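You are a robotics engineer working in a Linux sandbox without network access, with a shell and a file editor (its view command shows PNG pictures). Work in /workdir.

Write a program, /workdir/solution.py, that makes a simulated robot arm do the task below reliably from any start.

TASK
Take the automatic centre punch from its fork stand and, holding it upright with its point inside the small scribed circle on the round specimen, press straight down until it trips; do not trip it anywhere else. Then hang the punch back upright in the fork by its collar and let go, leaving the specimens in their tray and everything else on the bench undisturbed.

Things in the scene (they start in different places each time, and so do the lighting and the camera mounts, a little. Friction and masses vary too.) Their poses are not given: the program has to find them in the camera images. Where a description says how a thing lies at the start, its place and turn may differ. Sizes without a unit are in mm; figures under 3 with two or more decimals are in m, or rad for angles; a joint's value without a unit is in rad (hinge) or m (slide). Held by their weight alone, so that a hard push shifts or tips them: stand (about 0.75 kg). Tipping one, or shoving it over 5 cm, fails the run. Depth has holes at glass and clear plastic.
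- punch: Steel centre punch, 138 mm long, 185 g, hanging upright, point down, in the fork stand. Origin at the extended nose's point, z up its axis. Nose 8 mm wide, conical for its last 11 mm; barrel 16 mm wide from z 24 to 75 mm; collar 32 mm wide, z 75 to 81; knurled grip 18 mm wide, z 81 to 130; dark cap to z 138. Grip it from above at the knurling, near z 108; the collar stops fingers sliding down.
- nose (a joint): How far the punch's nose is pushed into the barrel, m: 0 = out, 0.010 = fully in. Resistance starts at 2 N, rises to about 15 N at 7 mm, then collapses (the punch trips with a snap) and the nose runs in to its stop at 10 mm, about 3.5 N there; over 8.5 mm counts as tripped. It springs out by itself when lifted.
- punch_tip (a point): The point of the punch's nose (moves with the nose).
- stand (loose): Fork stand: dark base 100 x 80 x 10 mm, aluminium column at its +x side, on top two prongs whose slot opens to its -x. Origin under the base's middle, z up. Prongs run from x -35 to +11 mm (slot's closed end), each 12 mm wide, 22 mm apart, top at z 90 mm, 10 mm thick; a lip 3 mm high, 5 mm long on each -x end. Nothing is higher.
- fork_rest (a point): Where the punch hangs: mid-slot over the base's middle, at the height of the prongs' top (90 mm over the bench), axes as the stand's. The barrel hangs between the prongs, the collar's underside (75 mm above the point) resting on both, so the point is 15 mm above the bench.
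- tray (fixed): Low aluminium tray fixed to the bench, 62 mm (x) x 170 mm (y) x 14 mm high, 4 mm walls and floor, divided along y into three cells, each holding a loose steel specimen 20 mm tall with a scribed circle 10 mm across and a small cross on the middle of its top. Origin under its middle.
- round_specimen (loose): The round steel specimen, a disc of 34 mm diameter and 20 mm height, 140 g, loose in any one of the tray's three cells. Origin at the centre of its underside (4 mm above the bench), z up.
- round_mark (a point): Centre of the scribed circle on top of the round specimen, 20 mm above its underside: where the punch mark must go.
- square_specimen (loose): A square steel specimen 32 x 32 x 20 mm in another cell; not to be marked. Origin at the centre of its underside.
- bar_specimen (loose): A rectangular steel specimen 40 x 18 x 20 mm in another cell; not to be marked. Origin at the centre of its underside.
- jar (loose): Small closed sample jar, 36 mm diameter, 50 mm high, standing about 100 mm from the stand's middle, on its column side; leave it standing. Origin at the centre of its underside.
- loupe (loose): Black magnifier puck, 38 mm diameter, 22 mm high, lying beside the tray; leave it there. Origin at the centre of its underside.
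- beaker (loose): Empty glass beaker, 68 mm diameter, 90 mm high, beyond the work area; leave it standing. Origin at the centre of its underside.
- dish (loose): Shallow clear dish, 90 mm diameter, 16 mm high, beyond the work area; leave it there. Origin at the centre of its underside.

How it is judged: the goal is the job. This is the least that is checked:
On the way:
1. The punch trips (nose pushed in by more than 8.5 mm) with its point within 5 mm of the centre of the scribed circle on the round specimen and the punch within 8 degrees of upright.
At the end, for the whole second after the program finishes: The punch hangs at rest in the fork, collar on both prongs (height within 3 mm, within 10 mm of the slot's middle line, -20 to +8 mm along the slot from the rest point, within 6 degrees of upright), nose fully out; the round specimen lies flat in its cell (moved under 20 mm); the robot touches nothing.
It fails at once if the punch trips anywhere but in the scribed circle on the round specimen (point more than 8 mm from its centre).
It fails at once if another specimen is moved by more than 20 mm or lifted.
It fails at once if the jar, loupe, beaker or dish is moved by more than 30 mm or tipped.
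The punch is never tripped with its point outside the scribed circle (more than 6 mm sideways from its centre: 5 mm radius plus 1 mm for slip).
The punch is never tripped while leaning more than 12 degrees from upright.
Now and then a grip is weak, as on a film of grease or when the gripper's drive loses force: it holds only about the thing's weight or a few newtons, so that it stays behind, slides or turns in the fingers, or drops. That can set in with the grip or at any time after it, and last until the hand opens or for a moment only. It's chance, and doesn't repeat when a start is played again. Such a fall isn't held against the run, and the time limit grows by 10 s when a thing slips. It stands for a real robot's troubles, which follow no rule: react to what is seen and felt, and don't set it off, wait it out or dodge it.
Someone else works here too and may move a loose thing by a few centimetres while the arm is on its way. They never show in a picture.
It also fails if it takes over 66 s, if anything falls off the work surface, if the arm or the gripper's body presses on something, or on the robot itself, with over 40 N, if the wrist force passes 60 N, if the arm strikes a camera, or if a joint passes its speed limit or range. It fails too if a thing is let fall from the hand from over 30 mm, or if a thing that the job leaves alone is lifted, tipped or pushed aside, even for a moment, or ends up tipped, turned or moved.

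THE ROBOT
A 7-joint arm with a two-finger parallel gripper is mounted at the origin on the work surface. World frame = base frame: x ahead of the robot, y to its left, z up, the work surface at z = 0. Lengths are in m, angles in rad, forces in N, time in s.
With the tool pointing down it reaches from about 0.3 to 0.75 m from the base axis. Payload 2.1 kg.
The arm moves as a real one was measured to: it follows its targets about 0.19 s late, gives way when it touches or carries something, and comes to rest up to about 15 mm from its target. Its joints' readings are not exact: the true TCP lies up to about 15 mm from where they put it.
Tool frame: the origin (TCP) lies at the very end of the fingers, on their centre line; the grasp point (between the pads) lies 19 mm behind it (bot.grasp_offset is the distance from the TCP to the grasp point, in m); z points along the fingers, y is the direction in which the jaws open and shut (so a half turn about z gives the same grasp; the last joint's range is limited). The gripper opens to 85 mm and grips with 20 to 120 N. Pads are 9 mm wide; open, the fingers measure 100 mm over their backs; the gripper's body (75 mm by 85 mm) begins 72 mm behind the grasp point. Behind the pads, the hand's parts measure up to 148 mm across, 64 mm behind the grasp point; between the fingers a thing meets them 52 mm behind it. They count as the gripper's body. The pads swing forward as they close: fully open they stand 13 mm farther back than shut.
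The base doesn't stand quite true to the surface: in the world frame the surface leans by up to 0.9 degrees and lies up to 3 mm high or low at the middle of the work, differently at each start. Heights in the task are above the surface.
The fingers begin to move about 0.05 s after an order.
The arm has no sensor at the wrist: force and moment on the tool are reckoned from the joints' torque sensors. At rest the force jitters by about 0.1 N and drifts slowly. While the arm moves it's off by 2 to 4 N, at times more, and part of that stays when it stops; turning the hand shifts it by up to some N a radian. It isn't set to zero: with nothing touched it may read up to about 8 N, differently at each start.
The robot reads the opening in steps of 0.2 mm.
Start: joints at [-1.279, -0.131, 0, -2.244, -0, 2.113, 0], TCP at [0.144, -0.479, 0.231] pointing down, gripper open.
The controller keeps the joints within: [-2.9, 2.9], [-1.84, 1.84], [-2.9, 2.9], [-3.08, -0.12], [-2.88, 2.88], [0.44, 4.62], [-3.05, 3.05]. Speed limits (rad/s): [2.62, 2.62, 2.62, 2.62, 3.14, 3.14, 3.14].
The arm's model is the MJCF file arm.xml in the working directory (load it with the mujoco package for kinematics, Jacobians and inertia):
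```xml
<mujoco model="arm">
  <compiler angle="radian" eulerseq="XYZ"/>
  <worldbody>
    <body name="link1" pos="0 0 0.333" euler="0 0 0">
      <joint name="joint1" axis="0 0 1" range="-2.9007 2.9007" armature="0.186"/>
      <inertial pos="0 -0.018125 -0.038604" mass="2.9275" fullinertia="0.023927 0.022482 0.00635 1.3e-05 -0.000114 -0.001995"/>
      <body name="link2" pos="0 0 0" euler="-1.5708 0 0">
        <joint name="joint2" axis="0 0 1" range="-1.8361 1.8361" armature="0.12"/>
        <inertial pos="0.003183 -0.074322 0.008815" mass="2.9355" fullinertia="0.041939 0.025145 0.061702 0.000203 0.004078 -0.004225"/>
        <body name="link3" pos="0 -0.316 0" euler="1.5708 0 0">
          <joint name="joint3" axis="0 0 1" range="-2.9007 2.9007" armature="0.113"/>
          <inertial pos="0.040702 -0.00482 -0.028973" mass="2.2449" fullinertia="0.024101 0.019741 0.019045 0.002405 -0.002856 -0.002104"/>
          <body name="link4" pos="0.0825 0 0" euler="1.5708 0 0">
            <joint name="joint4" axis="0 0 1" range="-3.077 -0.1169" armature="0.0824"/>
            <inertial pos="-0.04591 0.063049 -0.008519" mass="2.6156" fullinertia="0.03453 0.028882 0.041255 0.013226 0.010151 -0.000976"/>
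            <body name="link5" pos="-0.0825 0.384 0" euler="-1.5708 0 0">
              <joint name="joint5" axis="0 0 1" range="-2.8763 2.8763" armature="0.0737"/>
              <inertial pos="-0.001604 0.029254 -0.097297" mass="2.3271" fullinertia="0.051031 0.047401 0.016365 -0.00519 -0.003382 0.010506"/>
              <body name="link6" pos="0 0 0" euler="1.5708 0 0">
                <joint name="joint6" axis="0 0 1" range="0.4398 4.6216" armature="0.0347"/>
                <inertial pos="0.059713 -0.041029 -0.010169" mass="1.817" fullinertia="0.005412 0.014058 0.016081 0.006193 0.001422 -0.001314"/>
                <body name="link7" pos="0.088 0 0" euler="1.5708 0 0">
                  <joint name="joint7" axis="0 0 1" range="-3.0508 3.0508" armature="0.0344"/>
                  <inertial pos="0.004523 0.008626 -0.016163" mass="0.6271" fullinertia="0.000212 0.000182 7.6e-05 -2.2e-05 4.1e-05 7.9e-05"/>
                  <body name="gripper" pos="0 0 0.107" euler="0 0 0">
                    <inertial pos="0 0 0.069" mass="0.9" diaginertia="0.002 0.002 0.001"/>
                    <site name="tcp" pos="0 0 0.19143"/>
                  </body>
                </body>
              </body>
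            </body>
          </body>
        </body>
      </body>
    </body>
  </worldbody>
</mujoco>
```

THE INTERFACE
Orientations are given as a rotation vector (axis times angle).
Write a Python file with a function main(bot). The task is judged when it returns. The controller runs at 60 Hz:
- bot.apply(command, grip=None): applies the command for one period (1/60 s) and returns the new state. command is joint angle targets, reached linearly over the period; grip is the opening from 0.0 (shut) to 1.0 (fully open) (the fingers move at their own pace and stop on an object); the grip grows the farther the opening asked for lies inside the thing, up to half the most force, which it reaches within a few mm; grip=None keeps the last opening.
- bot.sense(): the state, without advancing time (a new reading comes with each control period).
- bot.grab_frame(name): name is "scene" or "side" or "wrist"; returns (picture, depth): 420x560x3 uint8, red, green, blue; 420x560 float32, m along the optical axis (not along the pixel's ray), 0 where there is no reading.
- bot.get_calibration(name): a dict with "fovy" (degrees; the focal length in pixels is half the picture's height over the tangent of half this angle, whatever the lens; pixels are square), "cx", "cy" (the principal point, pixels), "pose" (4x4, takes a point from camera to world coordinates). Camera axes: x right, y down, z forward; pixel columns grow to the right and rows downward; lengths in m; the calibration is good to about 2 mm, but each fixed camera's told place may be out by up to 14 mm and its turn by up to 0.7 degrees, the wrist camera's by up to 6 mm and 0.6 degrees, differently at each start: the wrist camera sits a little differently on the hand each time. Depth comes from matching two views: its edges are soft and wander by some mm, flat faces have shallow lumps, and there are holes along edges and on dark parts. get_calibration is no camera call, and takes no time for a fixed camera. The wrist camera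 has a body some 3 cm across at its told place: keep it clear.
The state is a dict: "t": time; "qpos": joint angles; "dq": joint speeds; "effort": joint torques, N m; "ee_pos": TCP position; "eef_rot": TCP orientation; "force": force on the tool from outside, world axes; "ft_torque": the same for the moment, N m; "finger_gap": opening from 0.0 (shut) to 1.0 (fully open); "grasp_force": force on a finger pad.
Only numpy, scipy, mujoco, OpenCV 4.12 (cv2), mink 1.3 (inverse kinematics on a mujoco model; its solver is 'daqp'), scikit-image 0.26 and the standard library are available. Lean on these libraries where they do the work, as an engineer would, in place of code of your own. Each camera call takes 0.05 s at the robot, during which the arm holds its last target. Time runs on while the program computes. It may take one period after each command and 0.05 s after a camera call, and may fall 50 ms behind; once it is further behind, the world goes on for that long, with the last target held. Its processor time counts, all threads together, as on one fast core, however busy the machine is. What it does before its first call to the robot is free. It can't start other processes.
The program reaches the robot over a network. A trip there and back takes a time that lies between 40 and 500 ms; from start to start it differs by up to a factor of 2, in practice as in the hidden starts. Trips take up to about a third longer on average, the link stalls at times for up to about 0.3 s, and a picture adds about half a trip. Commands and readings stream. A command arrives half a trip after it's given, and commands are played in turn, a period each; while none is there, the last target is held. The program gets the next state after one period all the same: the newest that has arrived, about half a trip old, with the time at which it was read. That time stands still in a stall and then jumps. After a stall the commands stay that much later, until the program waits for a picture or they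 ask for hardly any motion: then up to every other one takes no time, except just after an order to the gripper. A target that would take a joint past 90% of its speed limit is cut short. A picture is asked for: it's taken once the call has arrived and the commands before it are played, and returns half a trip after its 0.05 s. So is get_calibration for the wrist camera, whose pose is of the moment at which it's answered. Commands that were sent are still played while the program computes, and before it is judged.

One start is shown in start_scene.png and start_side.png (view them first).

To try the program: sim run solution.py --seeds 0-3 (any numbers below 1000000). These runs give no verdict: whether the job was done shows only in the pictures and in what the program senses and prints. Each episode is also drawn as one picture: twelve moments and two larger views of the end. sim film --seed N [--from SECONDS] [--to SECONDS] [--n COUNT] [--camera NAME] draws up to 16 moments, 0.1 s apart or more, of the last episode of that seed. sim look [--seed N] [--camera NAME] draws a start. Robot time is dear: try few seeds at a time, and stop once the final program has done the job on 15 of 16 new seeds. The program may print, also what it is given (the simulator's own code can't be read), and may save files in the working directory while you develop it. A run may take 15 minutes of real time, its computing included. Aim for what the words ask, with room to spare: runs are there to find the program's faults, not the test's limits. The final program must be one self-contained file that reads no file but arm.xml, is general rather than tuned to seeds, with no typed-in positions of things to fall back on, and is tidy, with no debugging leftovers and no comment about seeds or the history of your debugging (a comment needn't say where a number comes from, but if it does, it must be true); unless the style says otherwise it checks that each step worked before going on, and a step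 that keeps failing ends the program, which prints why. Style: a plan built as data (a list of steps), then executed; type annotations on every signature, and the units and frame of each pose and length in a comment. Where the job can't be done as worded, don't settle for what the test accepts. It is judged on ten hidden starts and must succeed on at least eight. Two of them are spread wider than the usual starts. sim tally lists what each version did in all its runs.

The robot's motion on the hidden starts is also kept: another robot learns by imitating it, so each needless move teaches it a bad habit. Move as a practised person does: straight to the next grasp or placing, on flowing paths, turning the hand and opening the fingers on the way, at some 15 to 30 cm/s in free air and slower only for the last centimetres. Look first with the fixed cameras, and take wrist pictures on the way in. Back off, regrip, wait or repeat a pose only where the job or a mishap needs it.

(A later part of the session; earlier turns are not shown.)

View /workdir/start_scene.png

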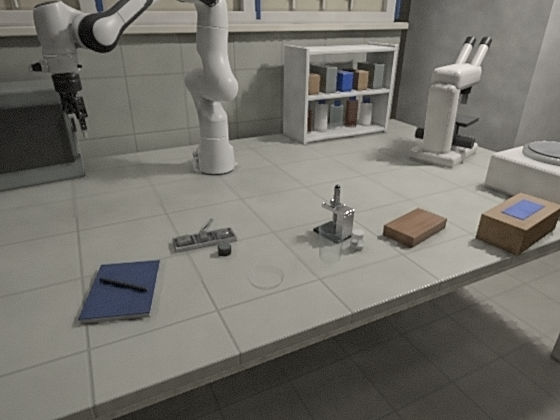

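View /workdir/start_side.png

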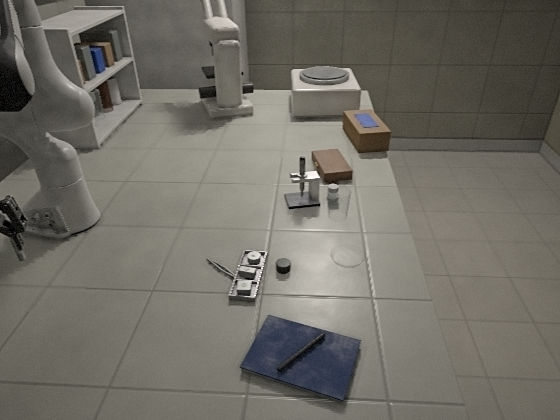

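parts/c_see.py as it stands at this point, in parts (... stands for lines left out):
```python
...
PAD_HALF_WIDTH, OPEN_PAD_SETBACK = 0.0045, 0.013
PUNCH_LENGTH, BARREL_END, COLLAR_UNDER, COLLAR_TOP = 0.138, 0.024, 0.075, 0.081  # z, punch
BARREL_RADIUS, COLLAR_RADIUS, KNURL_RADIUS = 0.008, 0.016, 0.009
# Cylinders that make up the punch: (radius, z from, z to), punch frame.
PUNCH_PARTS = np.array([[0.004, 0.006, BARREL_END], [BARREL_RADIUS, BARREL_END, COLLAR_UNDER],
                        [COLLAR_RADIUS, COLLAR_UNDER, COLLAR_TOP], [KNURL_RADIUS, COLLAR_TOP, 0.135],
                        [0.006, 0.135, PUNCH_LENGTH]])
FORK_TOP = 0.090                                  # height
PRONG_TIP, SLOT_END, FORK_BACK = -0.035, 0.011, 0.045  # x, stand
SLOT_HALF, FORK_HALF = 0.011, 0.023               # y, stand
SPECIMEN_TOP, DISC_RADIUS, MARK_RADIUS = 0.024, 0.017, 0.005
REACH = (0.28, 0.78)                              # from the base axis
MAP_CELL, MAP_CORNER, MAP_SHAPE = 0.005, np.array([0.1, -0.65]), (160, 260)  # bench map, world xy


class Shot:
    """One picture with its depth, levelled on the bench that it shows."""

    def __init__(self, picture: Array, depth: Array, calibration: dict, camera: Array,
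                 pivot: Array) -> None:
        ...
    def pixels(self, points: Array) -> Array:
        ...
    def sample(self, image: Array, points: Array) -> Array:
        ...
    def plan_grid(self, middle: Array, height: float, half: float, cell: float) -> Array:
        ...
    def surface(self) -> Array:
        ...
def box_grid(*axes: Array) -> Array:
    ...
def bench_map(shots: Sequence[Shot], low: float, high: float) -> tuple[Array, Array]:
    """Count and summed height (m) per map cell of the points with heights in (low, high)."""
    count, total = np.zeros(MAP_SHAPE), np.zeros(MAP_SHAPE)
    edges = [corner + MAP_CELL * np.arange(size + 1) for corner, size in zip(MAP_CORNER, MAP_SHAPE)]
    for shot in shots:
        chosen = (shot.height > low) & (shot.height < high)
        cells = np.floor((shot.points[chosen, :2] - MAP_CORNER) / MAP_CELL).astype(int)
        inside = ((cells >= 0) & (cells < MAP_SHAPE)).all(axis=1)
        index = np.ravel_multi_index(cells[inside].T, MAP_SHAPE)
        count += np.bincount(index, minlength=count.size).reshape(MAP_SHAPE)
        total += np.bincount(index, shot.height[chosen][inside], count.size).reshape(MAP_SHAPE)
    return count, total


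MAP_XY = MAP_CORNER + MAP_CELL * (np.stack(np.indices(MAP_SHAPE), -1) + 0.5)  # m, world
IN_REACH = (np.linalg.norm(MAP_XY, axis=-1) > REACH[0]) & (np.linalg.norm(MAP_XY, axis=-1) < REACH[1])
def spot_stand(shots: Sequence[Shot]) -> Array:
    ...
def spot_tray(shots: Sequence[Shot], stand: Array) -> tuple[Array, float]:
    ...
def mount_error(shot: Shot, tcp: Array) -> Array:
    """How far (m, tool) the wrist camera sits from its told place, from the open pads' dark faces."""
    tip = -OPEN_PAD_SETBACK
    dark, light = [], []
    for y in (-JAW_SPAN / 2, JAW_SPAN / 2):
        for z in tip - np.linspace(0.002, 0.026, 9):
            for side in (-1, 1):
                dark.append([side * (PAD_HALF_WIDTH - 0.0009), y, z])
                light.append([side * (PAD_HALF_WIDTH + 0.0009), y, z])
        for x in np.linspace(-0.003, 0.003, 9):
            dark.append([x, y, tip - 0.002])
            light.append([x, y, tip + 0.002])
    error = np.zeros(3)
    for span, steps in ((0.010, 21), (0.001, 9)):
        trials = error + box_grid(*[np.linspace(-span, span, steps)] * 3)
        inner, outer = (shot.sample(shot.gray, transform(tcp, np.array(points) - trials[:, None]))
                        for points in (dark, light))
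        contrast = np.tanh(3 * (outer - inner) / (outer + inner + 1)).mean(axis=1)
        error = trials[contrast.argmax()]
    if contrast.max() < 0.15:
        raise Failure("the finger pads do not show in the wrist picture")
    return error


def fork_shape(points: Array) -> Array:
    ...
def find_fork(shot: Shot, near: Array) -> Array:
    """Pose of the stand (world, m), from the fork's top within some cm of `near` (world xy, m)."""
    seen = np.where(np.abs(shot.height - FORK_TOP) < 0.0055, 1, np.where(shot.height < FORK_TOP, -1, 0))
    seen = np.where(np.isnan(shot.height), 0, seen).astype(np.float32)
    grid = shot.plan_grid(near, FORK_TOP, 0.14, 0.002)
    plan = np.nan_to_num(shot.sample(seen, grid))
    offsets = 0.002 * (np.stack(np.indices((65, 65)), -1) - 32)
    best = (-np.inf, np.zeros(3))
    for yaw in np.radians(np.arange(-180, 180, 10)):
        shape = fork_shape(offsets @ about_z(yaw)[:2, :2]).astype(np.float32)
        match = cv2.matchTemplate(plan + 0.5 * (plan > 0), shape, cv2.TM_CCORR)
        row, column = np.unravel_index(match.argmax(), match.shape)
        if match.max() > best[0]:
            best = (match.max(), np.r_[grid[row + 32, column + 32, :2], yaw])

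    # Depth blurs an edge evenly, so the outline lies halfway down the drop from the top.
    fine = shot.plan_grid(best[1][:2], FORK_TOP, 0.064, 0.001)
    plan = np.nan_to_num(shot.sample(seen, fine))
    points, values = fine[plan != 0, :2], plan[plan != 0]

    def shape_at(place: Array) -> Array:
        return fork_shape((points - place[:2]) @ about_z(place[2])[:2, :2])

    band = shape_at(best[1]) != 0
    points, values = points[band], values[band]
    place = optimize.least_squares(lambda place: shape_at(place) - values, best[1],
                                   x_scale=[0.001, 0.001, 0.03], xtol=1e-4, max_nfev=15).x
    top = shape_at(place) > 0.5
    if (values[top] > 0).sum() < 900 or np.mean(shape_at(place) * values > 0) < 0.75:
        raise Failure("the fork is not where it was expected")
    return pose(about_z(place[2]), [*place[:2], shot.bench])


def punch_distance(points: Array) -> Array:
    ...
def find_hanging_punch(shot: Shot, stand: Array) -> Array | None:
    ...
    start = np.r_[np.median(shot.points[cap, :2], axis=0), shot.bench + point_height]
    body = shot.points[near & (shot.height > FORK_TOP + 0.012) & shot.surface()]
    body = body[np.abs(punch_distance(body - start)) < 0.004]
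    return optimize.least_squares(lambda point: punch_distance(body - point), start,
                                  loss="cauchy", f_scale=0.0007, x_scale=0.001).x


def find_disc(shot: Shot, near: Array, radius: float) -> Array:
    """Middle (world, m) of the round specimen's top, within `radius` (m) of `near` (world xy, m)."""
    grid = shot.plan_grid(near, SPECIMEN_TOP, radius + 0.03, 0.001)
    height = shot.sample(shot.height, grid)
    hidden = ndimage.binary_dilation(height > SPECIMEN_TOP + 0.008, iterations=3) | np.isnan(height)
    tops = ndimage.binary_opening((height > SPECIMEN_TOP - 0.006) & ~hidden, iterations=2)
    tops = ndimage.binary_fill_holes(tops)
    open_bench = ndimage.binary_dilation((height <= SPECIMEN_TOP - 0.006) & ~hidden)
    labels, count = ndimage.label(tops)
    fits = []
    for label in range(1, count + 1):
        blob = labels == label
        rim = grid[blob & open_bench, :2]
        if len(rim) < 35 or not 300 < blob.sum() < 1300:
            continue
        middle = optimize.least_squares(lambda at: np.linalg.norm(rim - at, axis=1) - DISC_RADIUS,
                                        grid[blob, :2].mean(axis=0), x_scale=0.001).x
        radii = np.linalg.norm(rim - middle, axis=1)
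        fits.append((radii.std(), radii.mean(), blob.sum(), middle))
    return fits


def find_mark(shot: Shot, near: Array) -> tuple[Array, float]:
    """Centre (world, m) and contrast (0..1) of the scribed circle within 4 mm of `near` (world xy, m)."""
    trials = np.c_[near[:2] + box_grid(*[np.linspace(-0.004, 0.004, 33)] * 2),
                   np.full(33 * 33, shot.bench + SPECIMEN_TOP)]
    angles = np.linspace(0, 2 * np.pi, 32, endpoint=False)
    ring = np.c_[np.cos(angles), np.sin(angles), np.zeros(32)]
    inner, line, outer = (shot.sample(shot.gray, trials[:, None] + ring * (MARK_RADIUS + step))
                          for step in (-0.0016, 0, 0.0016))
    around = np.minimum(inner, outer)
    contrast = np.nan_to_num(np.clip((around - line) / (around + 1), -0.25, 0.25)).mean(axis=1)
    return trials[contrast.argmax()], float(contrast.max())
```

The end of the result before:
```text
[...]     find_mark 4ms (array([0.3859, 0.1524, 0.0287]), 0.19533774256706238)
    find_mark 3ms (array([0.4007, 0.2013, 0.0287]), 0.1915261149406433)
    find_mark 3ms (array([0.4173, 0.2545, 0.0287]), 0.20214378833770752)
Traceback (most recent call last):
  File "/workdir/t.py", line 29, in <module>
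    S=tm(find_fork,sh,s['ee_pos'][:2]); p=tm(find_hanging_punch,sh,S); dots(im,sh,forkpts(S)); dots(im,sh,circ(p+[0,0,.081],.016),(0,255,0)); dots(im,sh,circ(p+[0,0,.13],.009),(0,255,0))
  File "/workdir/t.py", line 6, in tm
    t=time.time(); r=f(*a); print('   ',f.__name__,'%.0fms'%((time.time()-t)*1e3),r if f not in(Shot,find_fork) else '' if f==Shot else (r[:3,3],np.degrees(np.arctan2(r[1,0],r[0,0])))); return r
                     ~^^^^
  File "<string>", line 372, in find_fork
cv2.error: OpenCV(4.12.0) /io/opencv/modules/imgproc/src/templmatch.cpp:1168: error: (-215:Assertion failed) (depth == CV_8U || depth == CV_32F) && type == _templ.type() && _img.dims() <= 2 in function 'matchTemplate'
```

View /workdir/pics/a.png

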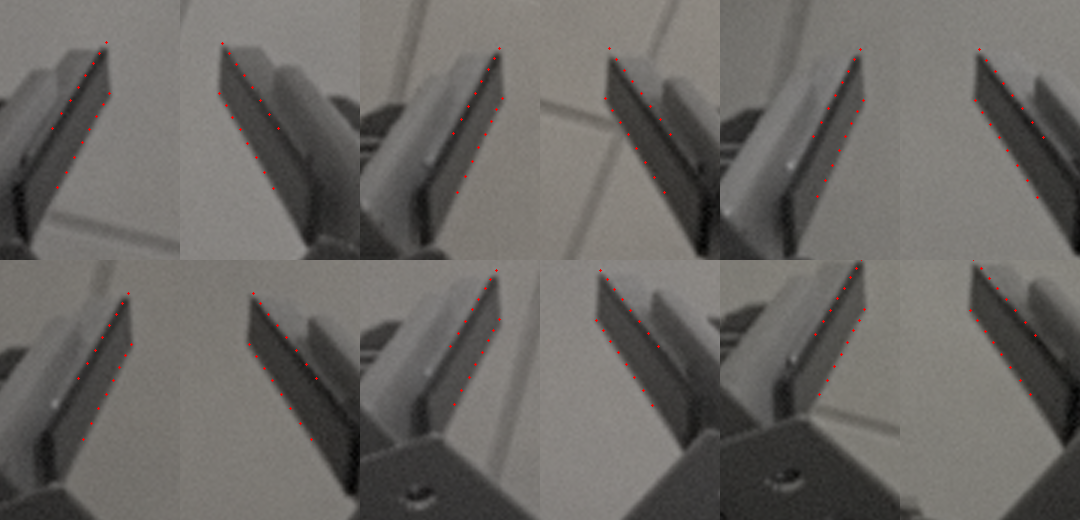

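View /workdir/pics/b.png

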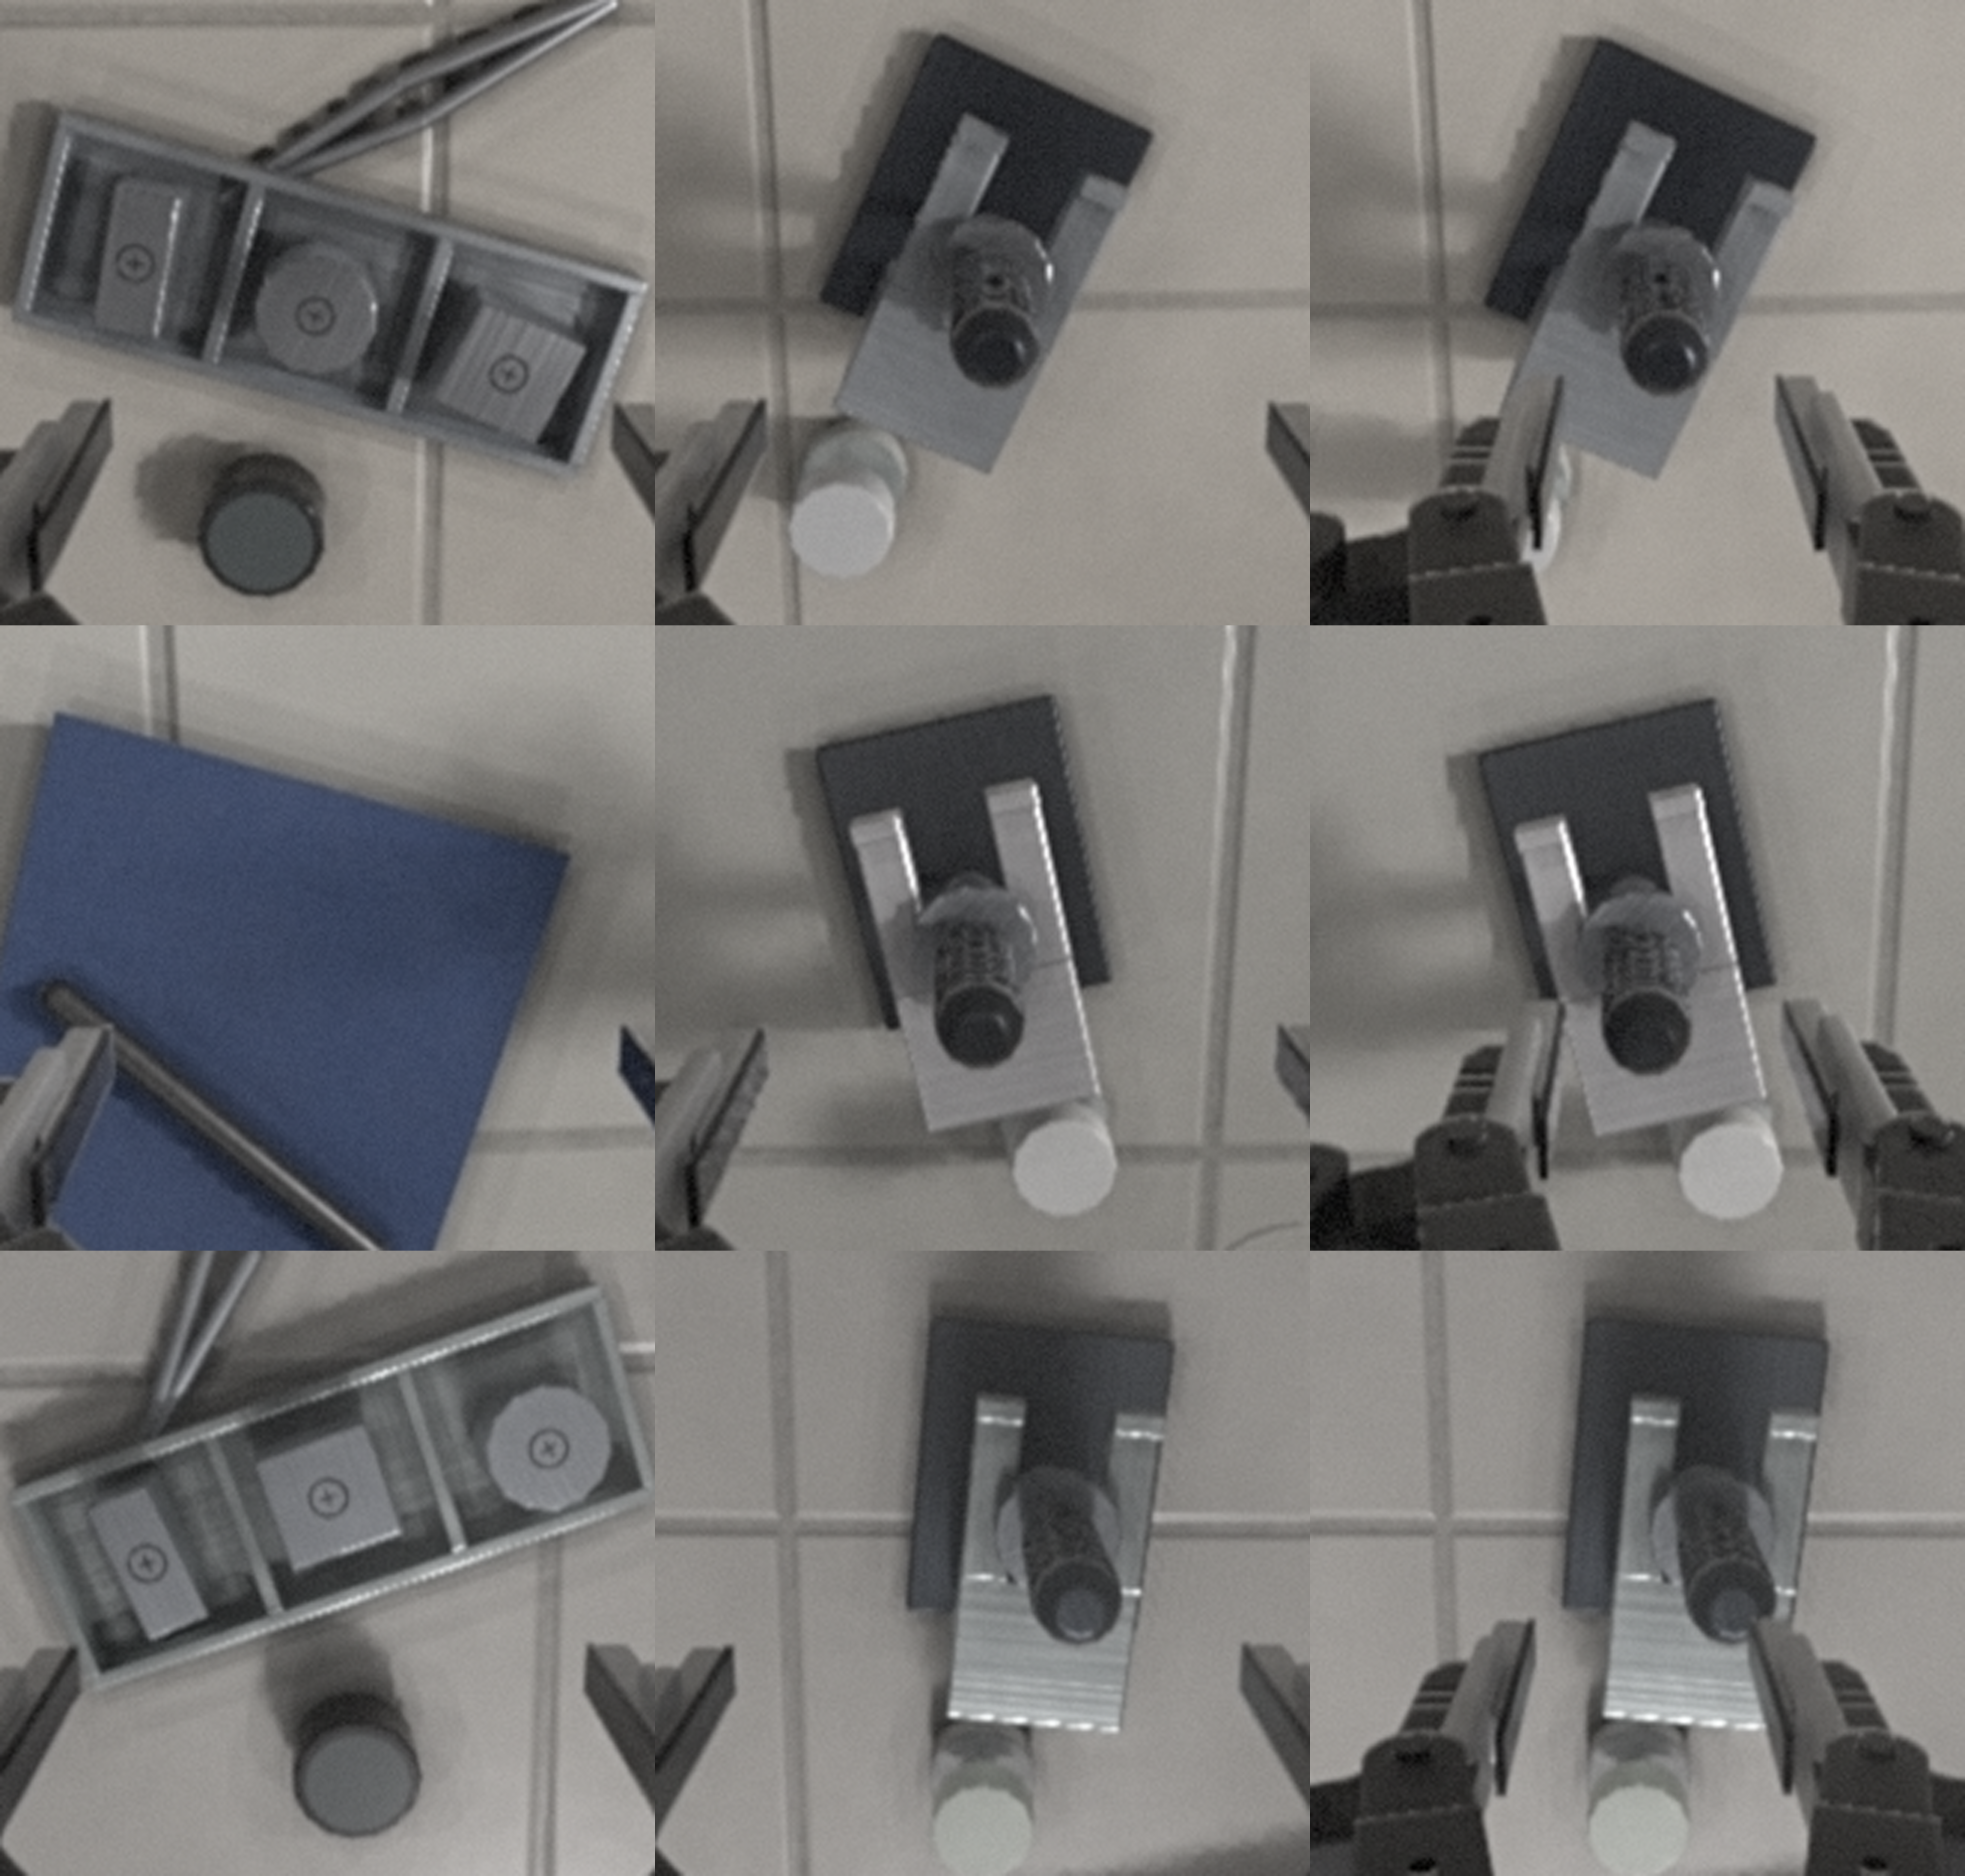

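```bash
cd /workdir; python - <<'E'
s=open('parts/c_see.py').read()
s=s.replace("cv2.matchTemplate(plan + 0.5 * (plan > 0), shape, cv2.TM_CCORR)","cv2.matchTemplate(plan, shape, cv2.TM_CCORR)")
s=s.replace("    edges = [corner + MAP_CELL * np.arange(size + 1) for corner, size in zip(MAP_CORNER, MAP_SHAPE)]\n","")
a=s.index("    tip = -OPEN_PAD_SETBACK"); b=s.index("    if contrast.max() < 0.15")
s=s[:a]+'''    sides = box_grid([-1, 1], [-1, 1], np.linspace(0.002, 0.026, 7))
    ends = box_grid(np.linspace(-0.6, 0.6, 7), [-1, 1], [0])
    outline = np.r_[sides, ends] * [PAD_HALF_WIDTH, JAW_SPAN / 2, -1] - [0, 0, OPEN_PAD_SETBACK]  # m, tool
    outward = np.r_[sides * [1, 0, 0], np.tile([0, 0, 2], (len(ends), 1))]
    error = np.zeros(3)
    for span, steps, reach in ((0.010, 15, 0.001), (0.002, 11, 0.0004)):
        trials = error + box_grid(*[np.linspace(-span, span, steps)] * 3)
        inner, outer = (shot.sample(shot.gray, transform(tcp, outline + side * outward - trials[:, None]))
                        for side in (-reach, reach))
        contrast = np.tanh(2 * (outer - inner) / (outer + inner + 1)).mean(axis=1)
        error = trials[contrast.argmax()]
'''+s[b:].replace("contrast.max() < 0.15","contrast.max() < 0.05",1)
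open('parts/c_see.py','w').write(s)
E
OMP_NUM_THREADS=1 python t.py | grep -v -e Shot -e spot_
```

View /workdir/pics/b.png

```text
    mount_error 18ms [-0.001  -0.0039  0.0037]
    mount_error 15ms [-0.0004 -0.0014  0.01  ]
    mount_error 16ms [-0.0022  0.0018  0.0039]
    mount_error 16ms [0.0014 0.     0.0053]
    mount_error 15ms [ 0.0025  0.     -0.0022]
    mount_error 15ms [0.0053 0.0014 0.0004]
data/p1_-0.227.pkl
    find_disc 9ms [(np.float64(0.004693322575171956), np.float64(0.015122436164851543), np.int64(692), array([0.3859, 0.1513])), (np.float64(0.0005217490488244554), np.float64(0.015235883359139175), np.int64(760), array([0.3996, 0.1994])), (np.float64(0.0019494136099899436), np.float64(0.01740001272514613), np.int64(962), array([0.4158, 0.2519]))]
    find_mark 3ms (array([0.3856, 0.1505, 0.0288]), 0.12835311889648438)
    find_mark 3ms (array([0.4003, 0.1994, 0.0288]), 0.12230207771062851)
    find_mark 3ms (array([0.4171, 0.2524, 0.0288]), 0.12356747686862946)
    find_disc 8ms [(np.float64(0.004514867691422023), np.float64(0.015325947680003085), np.int64(721), array([0.3857, 0.1541])), (np.float64(0.000752368827357471), np.float64(0.01596989152962781), np.int64(818), array([0.3997, 0.2013])), (np.float64(0.0016857244482712112), np.float64(0.01731420804993004), np.int64(987), array([0.4161, 0.2543]))]
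    find_mark 3ms (array([0.3859, 0.1524, 0.0287]), 0.19533774256706238)
    find_mark 3ms (array([0.4007, 0.2013, 0.0287]), 0.1915261149406433)
    find_mark 3ms (array([0.4173, 0.2545, 0.0287]), 0.20214378833770752)
    find_fork 24ms (array([ 0.5495, -0.23  ,  0.0023]), np.float64(-26.880590182099063))
    find_hanging_punch 12ms [ 0.5481 -0.2294  0.0173]
    find_fork 22ms (array([ 0.5507, -0.2295,  0.0021]), np.float64(-26.679468738166914))
    find_hanging_punch 15ms [ 0.5489 -0.228   0.0171]
data/p1_-0.232.pkl
    find_disc 7ms [(np.float64(0.0183005262459855), np.float64(0.03330625145816356), np.int64(1244), array([ 0.6831, -0.458 ]))]
    find_mark 3ms (array([ 0.6831, -0.458 ,  0.0314]), -0.04641890898346901)
    find_disc 7ms [(np.float64(0.013967538141255492), np.float64(0.02591219708214224), np.int64(1022), array([ 0.695 , -0.4453]))]
    find_mark 4ms (array([ 0.695 , -0.4451,  0.0316]), -0.05624059587717056)
    find_fork 22ms (array([ 0.5983, -0.2378,  0.0076]), np.float64(11.12072635257508))
    find_hanging_punch 15ms [ 0.5966 -0.237   0.0232]
    find_fork 23ms (array([ 0.5986, -0.2364,  0.0078]), np.float64(12.645730131121494))
    find_hanging_punch 14ms [ 0.597  -0.2371  0.0234]
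data/p1_0.278.pkl
    find_disc 8ms [(np.float64(0.0006404933168243503), np.float64(0.015700837060059387), np.int64(797), array([ 0.5761, -0.1007])), (np.float64(0.001928254319943618), np.float64(0.01688185803550768), np.int64(922), array([ 0.5878, -0.1585])), (np.float64(0.004106536625681574), np.float64(0.015123309244275943), np.int64(692), array([ 0.6041, -0.2075]))]
    find_mark 3ms (array([ 0.5769, -0.0997,  0.0306]), 0.12028874456882477)
    find_mark 3ms (array([ 0.5885, -0.1582,  0.0306]), 0.13624030351638794)
    find_mark 3ms (array([ 0.6054, -0.2073,  0.0306]), 0.1299019157886505)
    find_disc 8ms [(np.float64(0.0006411927063608337), np.float64(0.016501198381926735), np.int64(891), array([ 0.5758, -0.0999])), (np.float64(0.0017013429567277394), np.float64(0.01723468257293833), np.int64(963), array([ 0.5877, -0.1584])), (np.float64(0.0038676805344690967), np.float64(0.016907512435701835), np.int64(749), array([ 0.6048, -0.209 ]))]
    find_mark 3ms (array([ 0.5766, -0.0994,  0.0305]), 0.21495693922042847)
    find_mark 3ms (array([ 0.5884, -0.1581,  0.0305]), 0.21994692087173462)
    find_mark 3ms (array([ 0.6056, -0.2073,  0.0305]), 0.2076570987701416)
    find_fork 23ms (array([0.5433, 0.2884, 0.0068]), np.float64(-6.139318768688084))
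    find_hanging_punch 13ms [0.5383 0.2892 0.022 ]
    find_fork 22ms (array([0.5431, 0.289 , 0.0068]), np.float64(-5.958756179968529))
    find_hanging_punch 15ms [0.5373 0.2899 0.022 ]
```

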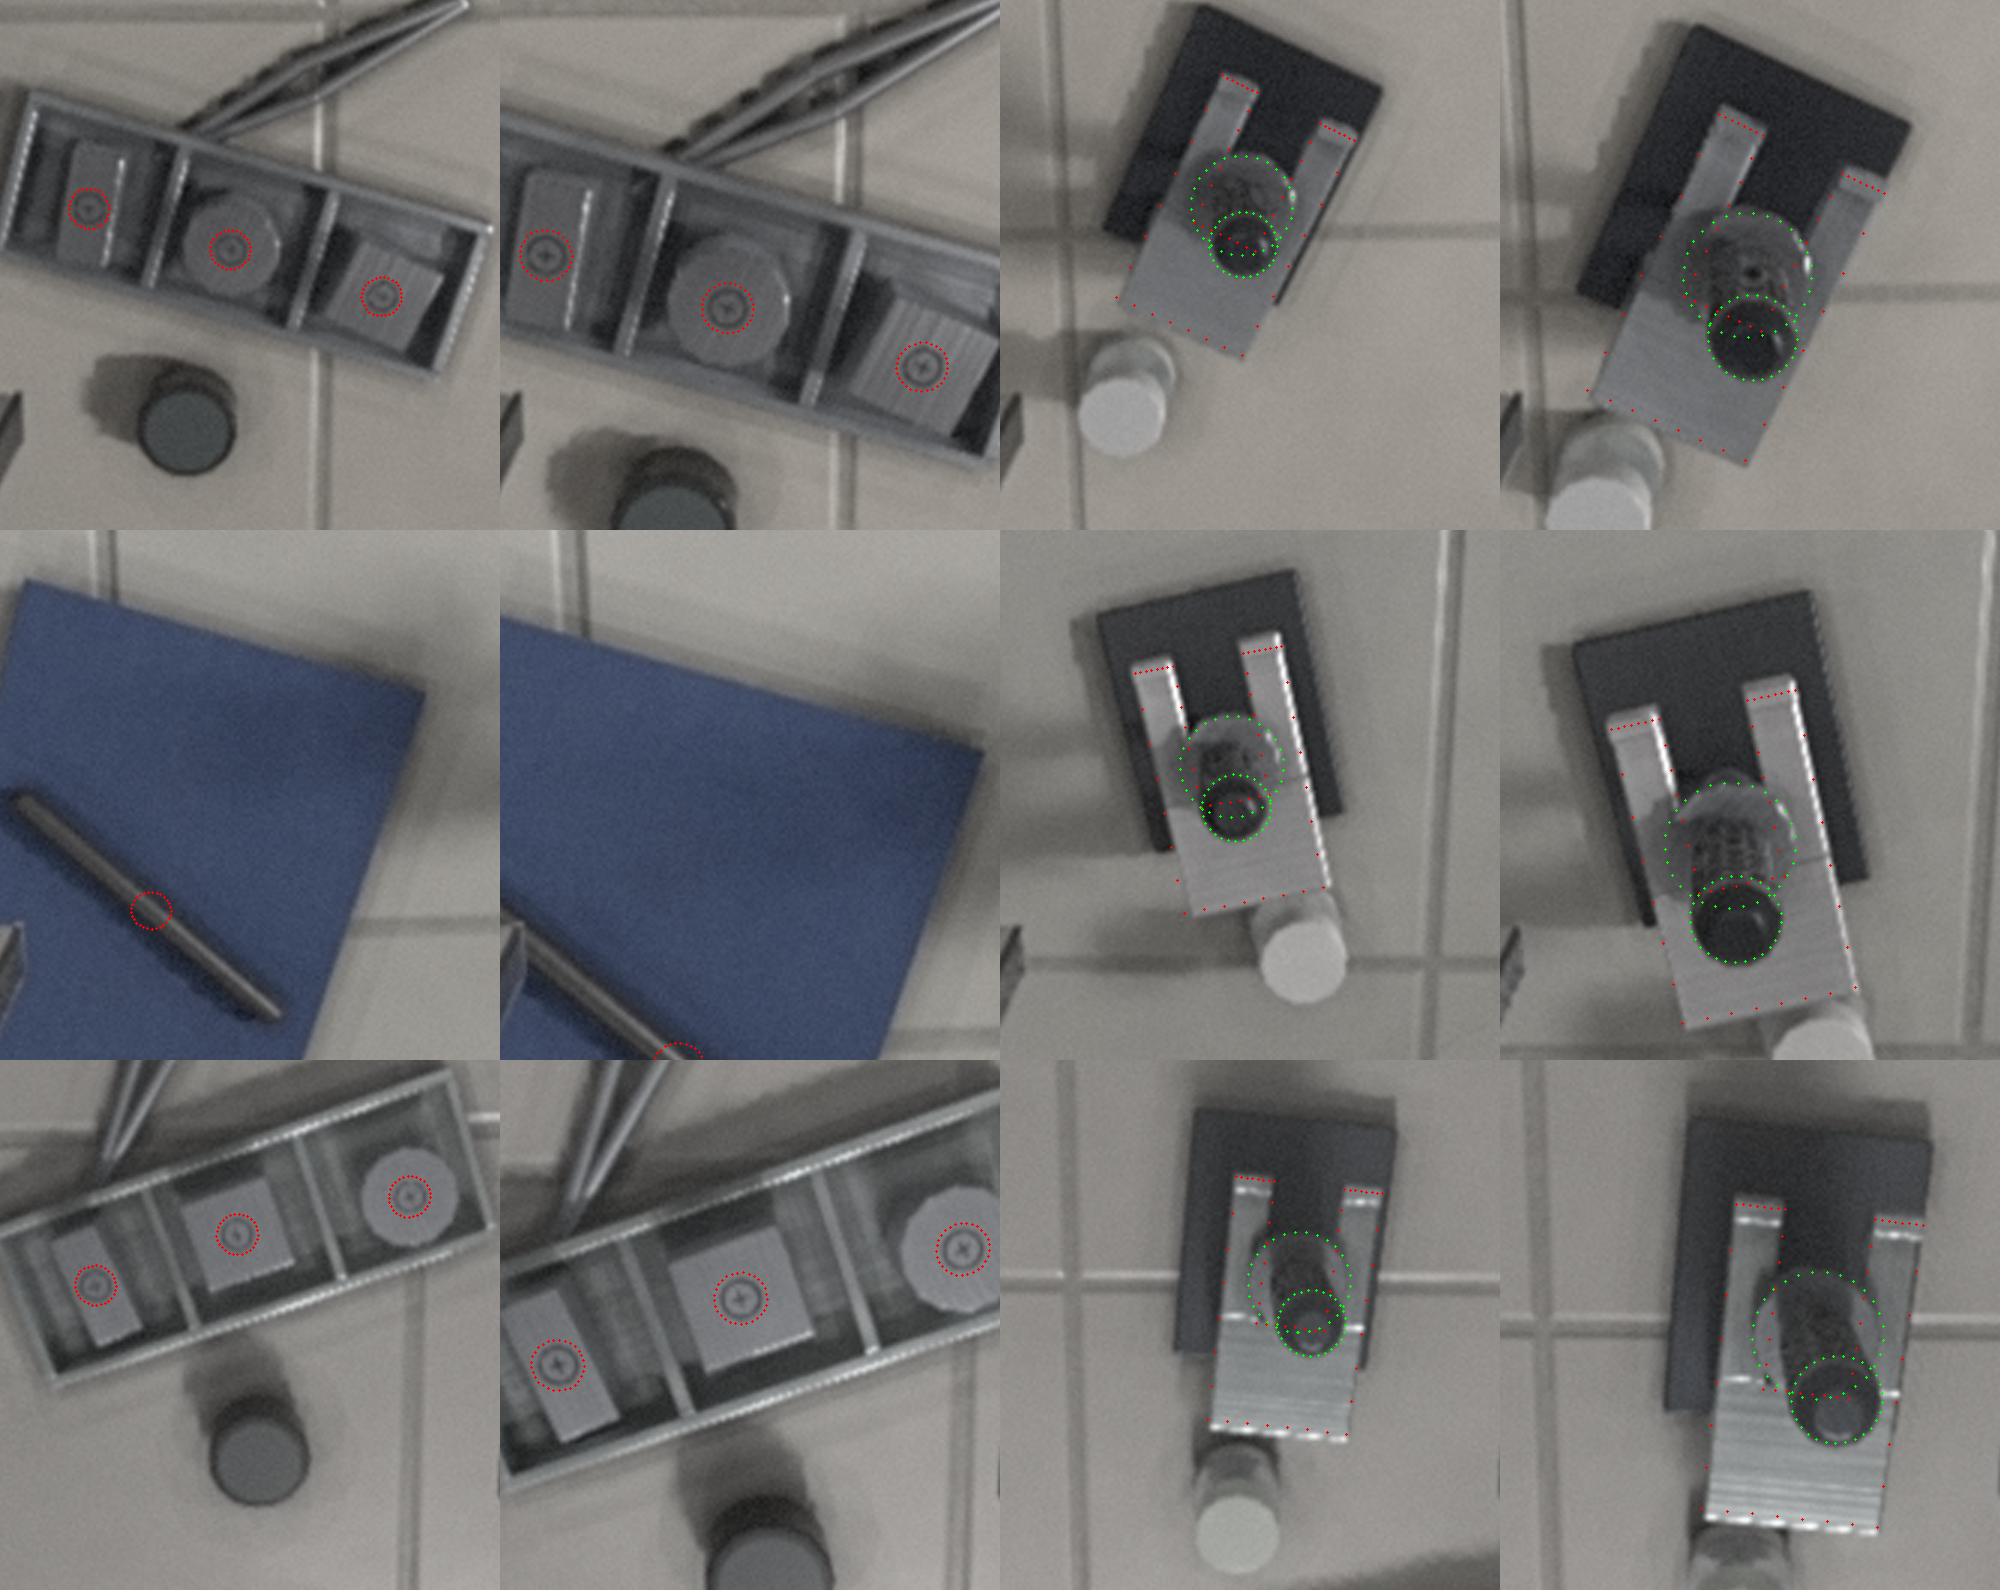

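```bash
cd /workdir; python - <<'E'
s=open('parts/c_see.py').read()
s=s.replace('''    for span, steps, reach in ((0.010, 15, 0.001), (0.002, 11, 0.0004)):
        trials = error + box_grid(*[np.linspace(-span, span, steps)] * 3)
''','''    for span, steps, reach in ((0.009, 21, 0.0009), (0.0018, 11, 0.0004)):
        trials = box_grid(*[np.linspace(-span, span, steps)] * 3)
        trials = error + trials[np.linalg.norm(trials, axis=1) <= span]
''')
s=s.replace("PRONG_TIP, SLOT_END, FORK_BACK = -0.035, 0.011, 0.045","PRONG_TIP, SLOT_END, FORK_BACK = -0.035, 0.011, 0.045")
a=s.index("def find_disc"); b=s.index("def find_mark")
disc='''def find_disc(shot: Shot, near: Array, radius: float) -> Array:
    """Mark (world, m) of the round specimen, within `radius` (m) of `near` (world xy, m)."""
    grid = shot.plan_grid(near, SPECIMEN_TOP, radius + 0.03, 0.001)
    height = shot.sample(shot.height, grid)
    hidden = ndimage.binary_dilation(height > SPECIMEN_TOP + 0.008, iterations=3) | np.isnan(height)
    tops = ndimage.binary_fill_holes((height > SPECIMEN_TOP - 0.006) & ~hidden)
    tops = ndimage.binary_opening(tops, iterations=3)
    lower = ndimage.binary_dilation((height <= SPECIMEN_TOP - 0.006) & ~hidden)
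    labels, count = ndimage.label(tops)
    best = (ROUNDNESS, None)
    for label in range(1, count + 1):
        blob = labels == label
        rim = grid[blob & lower, :2]
        if len(rim) < 50 or not 500 < blob.sum() < 1300:
            continue
        middle = optimize.least_squares(lambda at: np.linalg.norm(rim - at, axis=1) - DISC_RADIUS,
                                        grid[blob, :2].mean(axis=0), x_scale=0.001).x
        radii = np.linalg.norm(rim - middle, axis=1)
        mark, contrast = find_mark(shot, middle)
        if contrast > MARK_CONTRAST and radii.std() < best[0] and abs(radii.mean() - DISC_RADIUS) < 0.003:
            best = (radii.std(), mark)
    if best[1] is None:
        raise Failure("the round specimen does not show in the tray")
    return best[1]


'''
s=s[:a]+s[b:]+disc
s=s.replace("REACH = (0.28","ROUNDNESS = 0.0012                                # most scatter of a round outline's radius\nMARK_CONTRAST = 0.04                              # least relative darkness of a scribed circle\nREACH = (0.28")
open('parts/c_see.py','w').write(s)
E
cat > parts/d_job.py <<'E'
GRIP_Z=0.108; PUNCH_WEIGHT=1.8; CARRY=0.045
class Job:
    def __init__(s,bot):
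        s.bot=bot; s.arm=Arm(bot); s.level=np.eye(3); s.point=np.array([0,0,GRIP_Z-bot.grasp_offset]); s.axis=-UP
    def look(s):
        im,dep=s.bot.grab_frame('wrist'); s.arm.state=s.bot.sense(); tcp=s.arm.tcp
        sh=Shot(im,dep,s.cal,tcp@s.mount,tcp[:3,3]); s.level=sh.level; s.bench=sh.bench; s.hand=pose(s.level@tcp[:3,:3],tcp[:3,3]); return sh
    def at(s,p,v):
        R=pointing_down(s.yaw); R=turn_onto(R@s.axis,UP)@R
        return Waypoint(pose(s.level.T@R,p-R@s.point),v)
def main(bot):
    j=Job(bot); a=j.arm
    fr=[];ts=[]
    for n in ('scene','side'):
        fr.append((*bot.grab_frame(n),bot.get_calibration(n))); ts.append(bot.sense()['t'])
    j.cal=bot.get_calibration('wrist'); j.mount=np.linalg.inv(a.tcp)@j.cal['pose']
    a.delay_ticks=int(min(ts[0],ts[1]-ts[0])*.8/DT)+1
    sh=j.look(); e=mount_error(sh,j.hand); j.mount[:3,3]+=e; print('mount',e,a.delay_ticks)
    shots=[Shot(im,d,c,c['pose'],np.array([.5,0,0])) for im,d,c in fr]
    st=spot_stand(shots); tray,tyaw=spot_tray(shots,st); j.level=np.eye(3); j.yaw=-np.pi/2
    a.move([j.at(np.r_[st+[-.01,0],.1],.3)],.05)
    sh=j.look(); S=find_fork(sh,st); p=find_hanging_punch(sh,S); syaw=np.arctan2(S[1,0],S[0,0]); print('stand',st,S[:3,3],syaw,p)
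    j.yaw=syaw-np.pi/2
    a.move([j.at(p+[0,0,.055],.15),j.at(p+[0,0,.02],.12),j.at(p,.06)]); a.settle(np.zeros(3),.0015); print('miss',a.miss(np.zeros(3)))
    j.look()
    for i in range(45): a.tick(a.goal,0.,False)
    a.push=UP*PUNCH_WEIGHT
    a.move([j.at(p+[0,0,.03],.1)]); j.look()
    side=np.sign(transform(np.linalg.inv(S),[*tray,0])[1]); 
    view=np.r_[tray,j.bench+CARRY]+about_z(tyaw)@[-.06,0,0]+pointing_down(j.yaw)@[.015,0,0]
    a.move([j.at(transform(S,[-.06,0,CARRY]),.12),j.at(transform(S,[-.07,side*.04,CARRY]),.2),j.at(view,.25)])
    sh=j.look(); m=find_disc(sh,tray,.1); print('tray',tray,m)
    a.move([j.at(m+[0,0,.027],.15)]); sh=j.look(); m,c=find_mark(sh,m); print(m,c)
    a.move([j.at(m+[0,0,.015],.06),j.at(m+[0,0,.003],.04)]); a.settle(j.point,.0015); print('miss',a.miss(j.point)); j.look()
    a.push_at=j.point; g=a.goal.copy()
    for i in range(100):
        G=g.copy(); G[2,3]-=min(.013,i*DT*.015); a.push=UP*(PUNCH_WEIGHT-np.clip((i*DT-.15)*18,0,22)); a.tick(G,None,False)
    print('miss',a.miss(j.point)); j.look()
    for i in range(15): a.push=UP*(PUNCH_WEIGHT-22*(1-(i+1)/15)); a.tick(a.goal,None,False)
    a.move([j.at(m+[0,0,.025],.1),j.at(transform(S,[-.075,side*.07,CARRY]),.25),j.at(transform(S,[-.075,side*.03,CARRY]),.2)])
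    sh=j.look(); S2=find_fork(sh,S[:2,3]); print(S2[:3,3]-S[:3,3],np.arctan2(S2[1,0],S2[0,0])-syaw); S=S2
    a.move([j.at(transform(S,q),v) for q,v in (([-.06,0,.04],.1),([-.04,0,.033],.06),([-.004,0,.025],.07),([-.004,0,.013],.04))]); print('miss',a.miss(j.point))
    a.push=np.zeros(3); j.look()
    for i in range(25): a.tick(a.goal,.045,False)
    a.move([j.at(transform(S,[-.004,0,.095]),.15)]); sh=j.look(); S=find_fork(sh,S[:2,3]); print(transform(np.linalg.inv(S),find_hanging_punch(sh,S)))
E
cat > rec.py <<'E'

import pickle as _pk, time as _tm, traceback as _tb
np.set_printoptions(precision=4,suppress=True,linewidth=200)
_main=main; _arms=[]; _init=Arm.__init__
def _i(self,bot): _init(self,bot); _arms.append(self)
Arm.__init__=_i
class _Rec:
    def __init__(s,b): s.b=b; s.grasp_offset=b.grasp_offset; s.log=[]; s.pics=[]; s.cal={}; s.hook=None
    def sense(s): return s.b.sense()
    def get_calibration(s,n): s.cal[n]=s.b.get_calibration(n); return s.cal[n]
    def apply(s,q,grip=None):
        if s.hook: grip=s.hook(s,grip)
        st=s.b.apply(q,grip); a=_arms[-1]; s.log.append((q,grip,st,a.goal,a.trims[-1],a.push.copy(),a.joints[-1],a.heading.copy())); return st
    def grab_frame(s,n):
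        f=s.b.grab_frame(n); s.pics.append((n,f,s.b.sense(),len(s.log))); return f
_HOOK=None
def main(bot):
    r=_Rec(bot); r.hook=_HOOK
    try: _main(r)
    except Exception: _tb.print_exc(file=__import__('sys').stdout)
    fn='data/r_%d_%04d.pkl'%(_tm.time(),int(r.cal['scene']['pose'][0,3]*1e5)%10000); print(fn,'t=%.1f'%bot.sense()['t'])
    _pk.dump((r.log,r.pics,r.cal),open(fn,'wb'))
E
cat parts/[a-d]*.py rec.py > dev.py; sim run dev.py --seeds 0-2
```

```text
seed 0: ran (10.12 s, 0.39 s of it while the program computed)
  peaks (forces smoothed over 0.04 s; joint_speed as a share of its limit): {'wrist_N': 3.74, 'joint_speed': 0.31}
  printed:
    mount [-0.0022  0.0018  0.0041] 6
    stand [ 0.6075 -0.2275] [ 0.5941 -0.2394  0.0038] 0.22840888794119163 [ 0.5934 -0.2404  0.0194]
    miss [-0.0001  0.0003  0.0015]
    Traceback (most recent call last):
      File "/workdir/dev.py", line 515, in main
        try: _main(r)
             ~~~~~^^^
      File "/workdir/dev.py", line 483, in main
        sh=j.look(); m=find_disc(sh,tray,.1); print('tray',tray,m)
                       ~~~~~~~~~^^^^^^^^^^^^
      File "/workdir/dev.py", line 448, in find_disc
        raise Failure("the round specimen does not show in the tray")
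    program.Failure: the round specimen does not show in the tray
    data/r_1799214108_7702.pkl t=8.7
seed 1: ran (23.02 s, 0.42 s of it while the program computed)
  peaks (forces smoothed over 0.04 s; joint_speed as a share of its limit): {'wrist_N': 23.04, 'joint_speed': 0.33}
  printed:
    mount [-0.0013 -0.004   0.0032] 7
    stand [0.5575 0.2775] [0.5404 0.2916 0.0036] -0.05951521875635822 [0.5346 0.2914 0.0188]
    miss [-0.0002  0.0004  0.0014]
    tray [ 0.5825 -0.1375] [ 0.5739 -0.0957  0.0277]
    [ 0.5747 -0.0967  0.0274] 0.09174495935440063
    miss [-0.0002 -0.0013  0.0004]
    miss [-0.0008  0.0001 -0.001 ]
    [-0.0015  0.0015  0.0005] -0.039659476572784416
    miss [-0.0008  0.0001  0.0035]
    [-0.0051  0.0008  0.0155]
    data/r_1799214122_8987.pkl t=21.6
seed 2: ran (22.46 s, 0.42 s of it while the program computed)
  peaks (forces smoothed over 0.04 s; joint_speed as a share of its limit): {'wrist_N': 22.74, 'joint_speed': 0.38}
  printed:
    mount [-0.0031  0.0009  0.0018] 9
    stand [ 0.5675 -0.2275] [ 0.5464 -0.2314  0.0005] -0.4544664148393447 [ 0.5433 -0.2306  0.0154]
    miss [-0.0001  0.0004  0.0014]
    tray [0.3975 0.2175] [0.3954 0.1991 0.0269]
    [0.3951 0.1983 0.0272] 0.18272387981414795
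    miss [ 0.0004 -0.0013  0.0006]
    miss [-0.0004 -0.0011 -0.0008]
    [ 0.0019  0.0023 -0.0001] 0.0023356353247266926
    miss [-0.0014  0.0012  0.0058]
    [-0.0029  0.0021  0.015 ]
    data/r_1799214121_9208.pkl t=21.0
seed 0 drawn, picture: /workdir/pics/film_12_0.png
seed 1 drawn, picture: /workdir/pics/film_12_1.png
seed 2 drawn, picture: /workdir/pics/film_12_2.png
3 run
```

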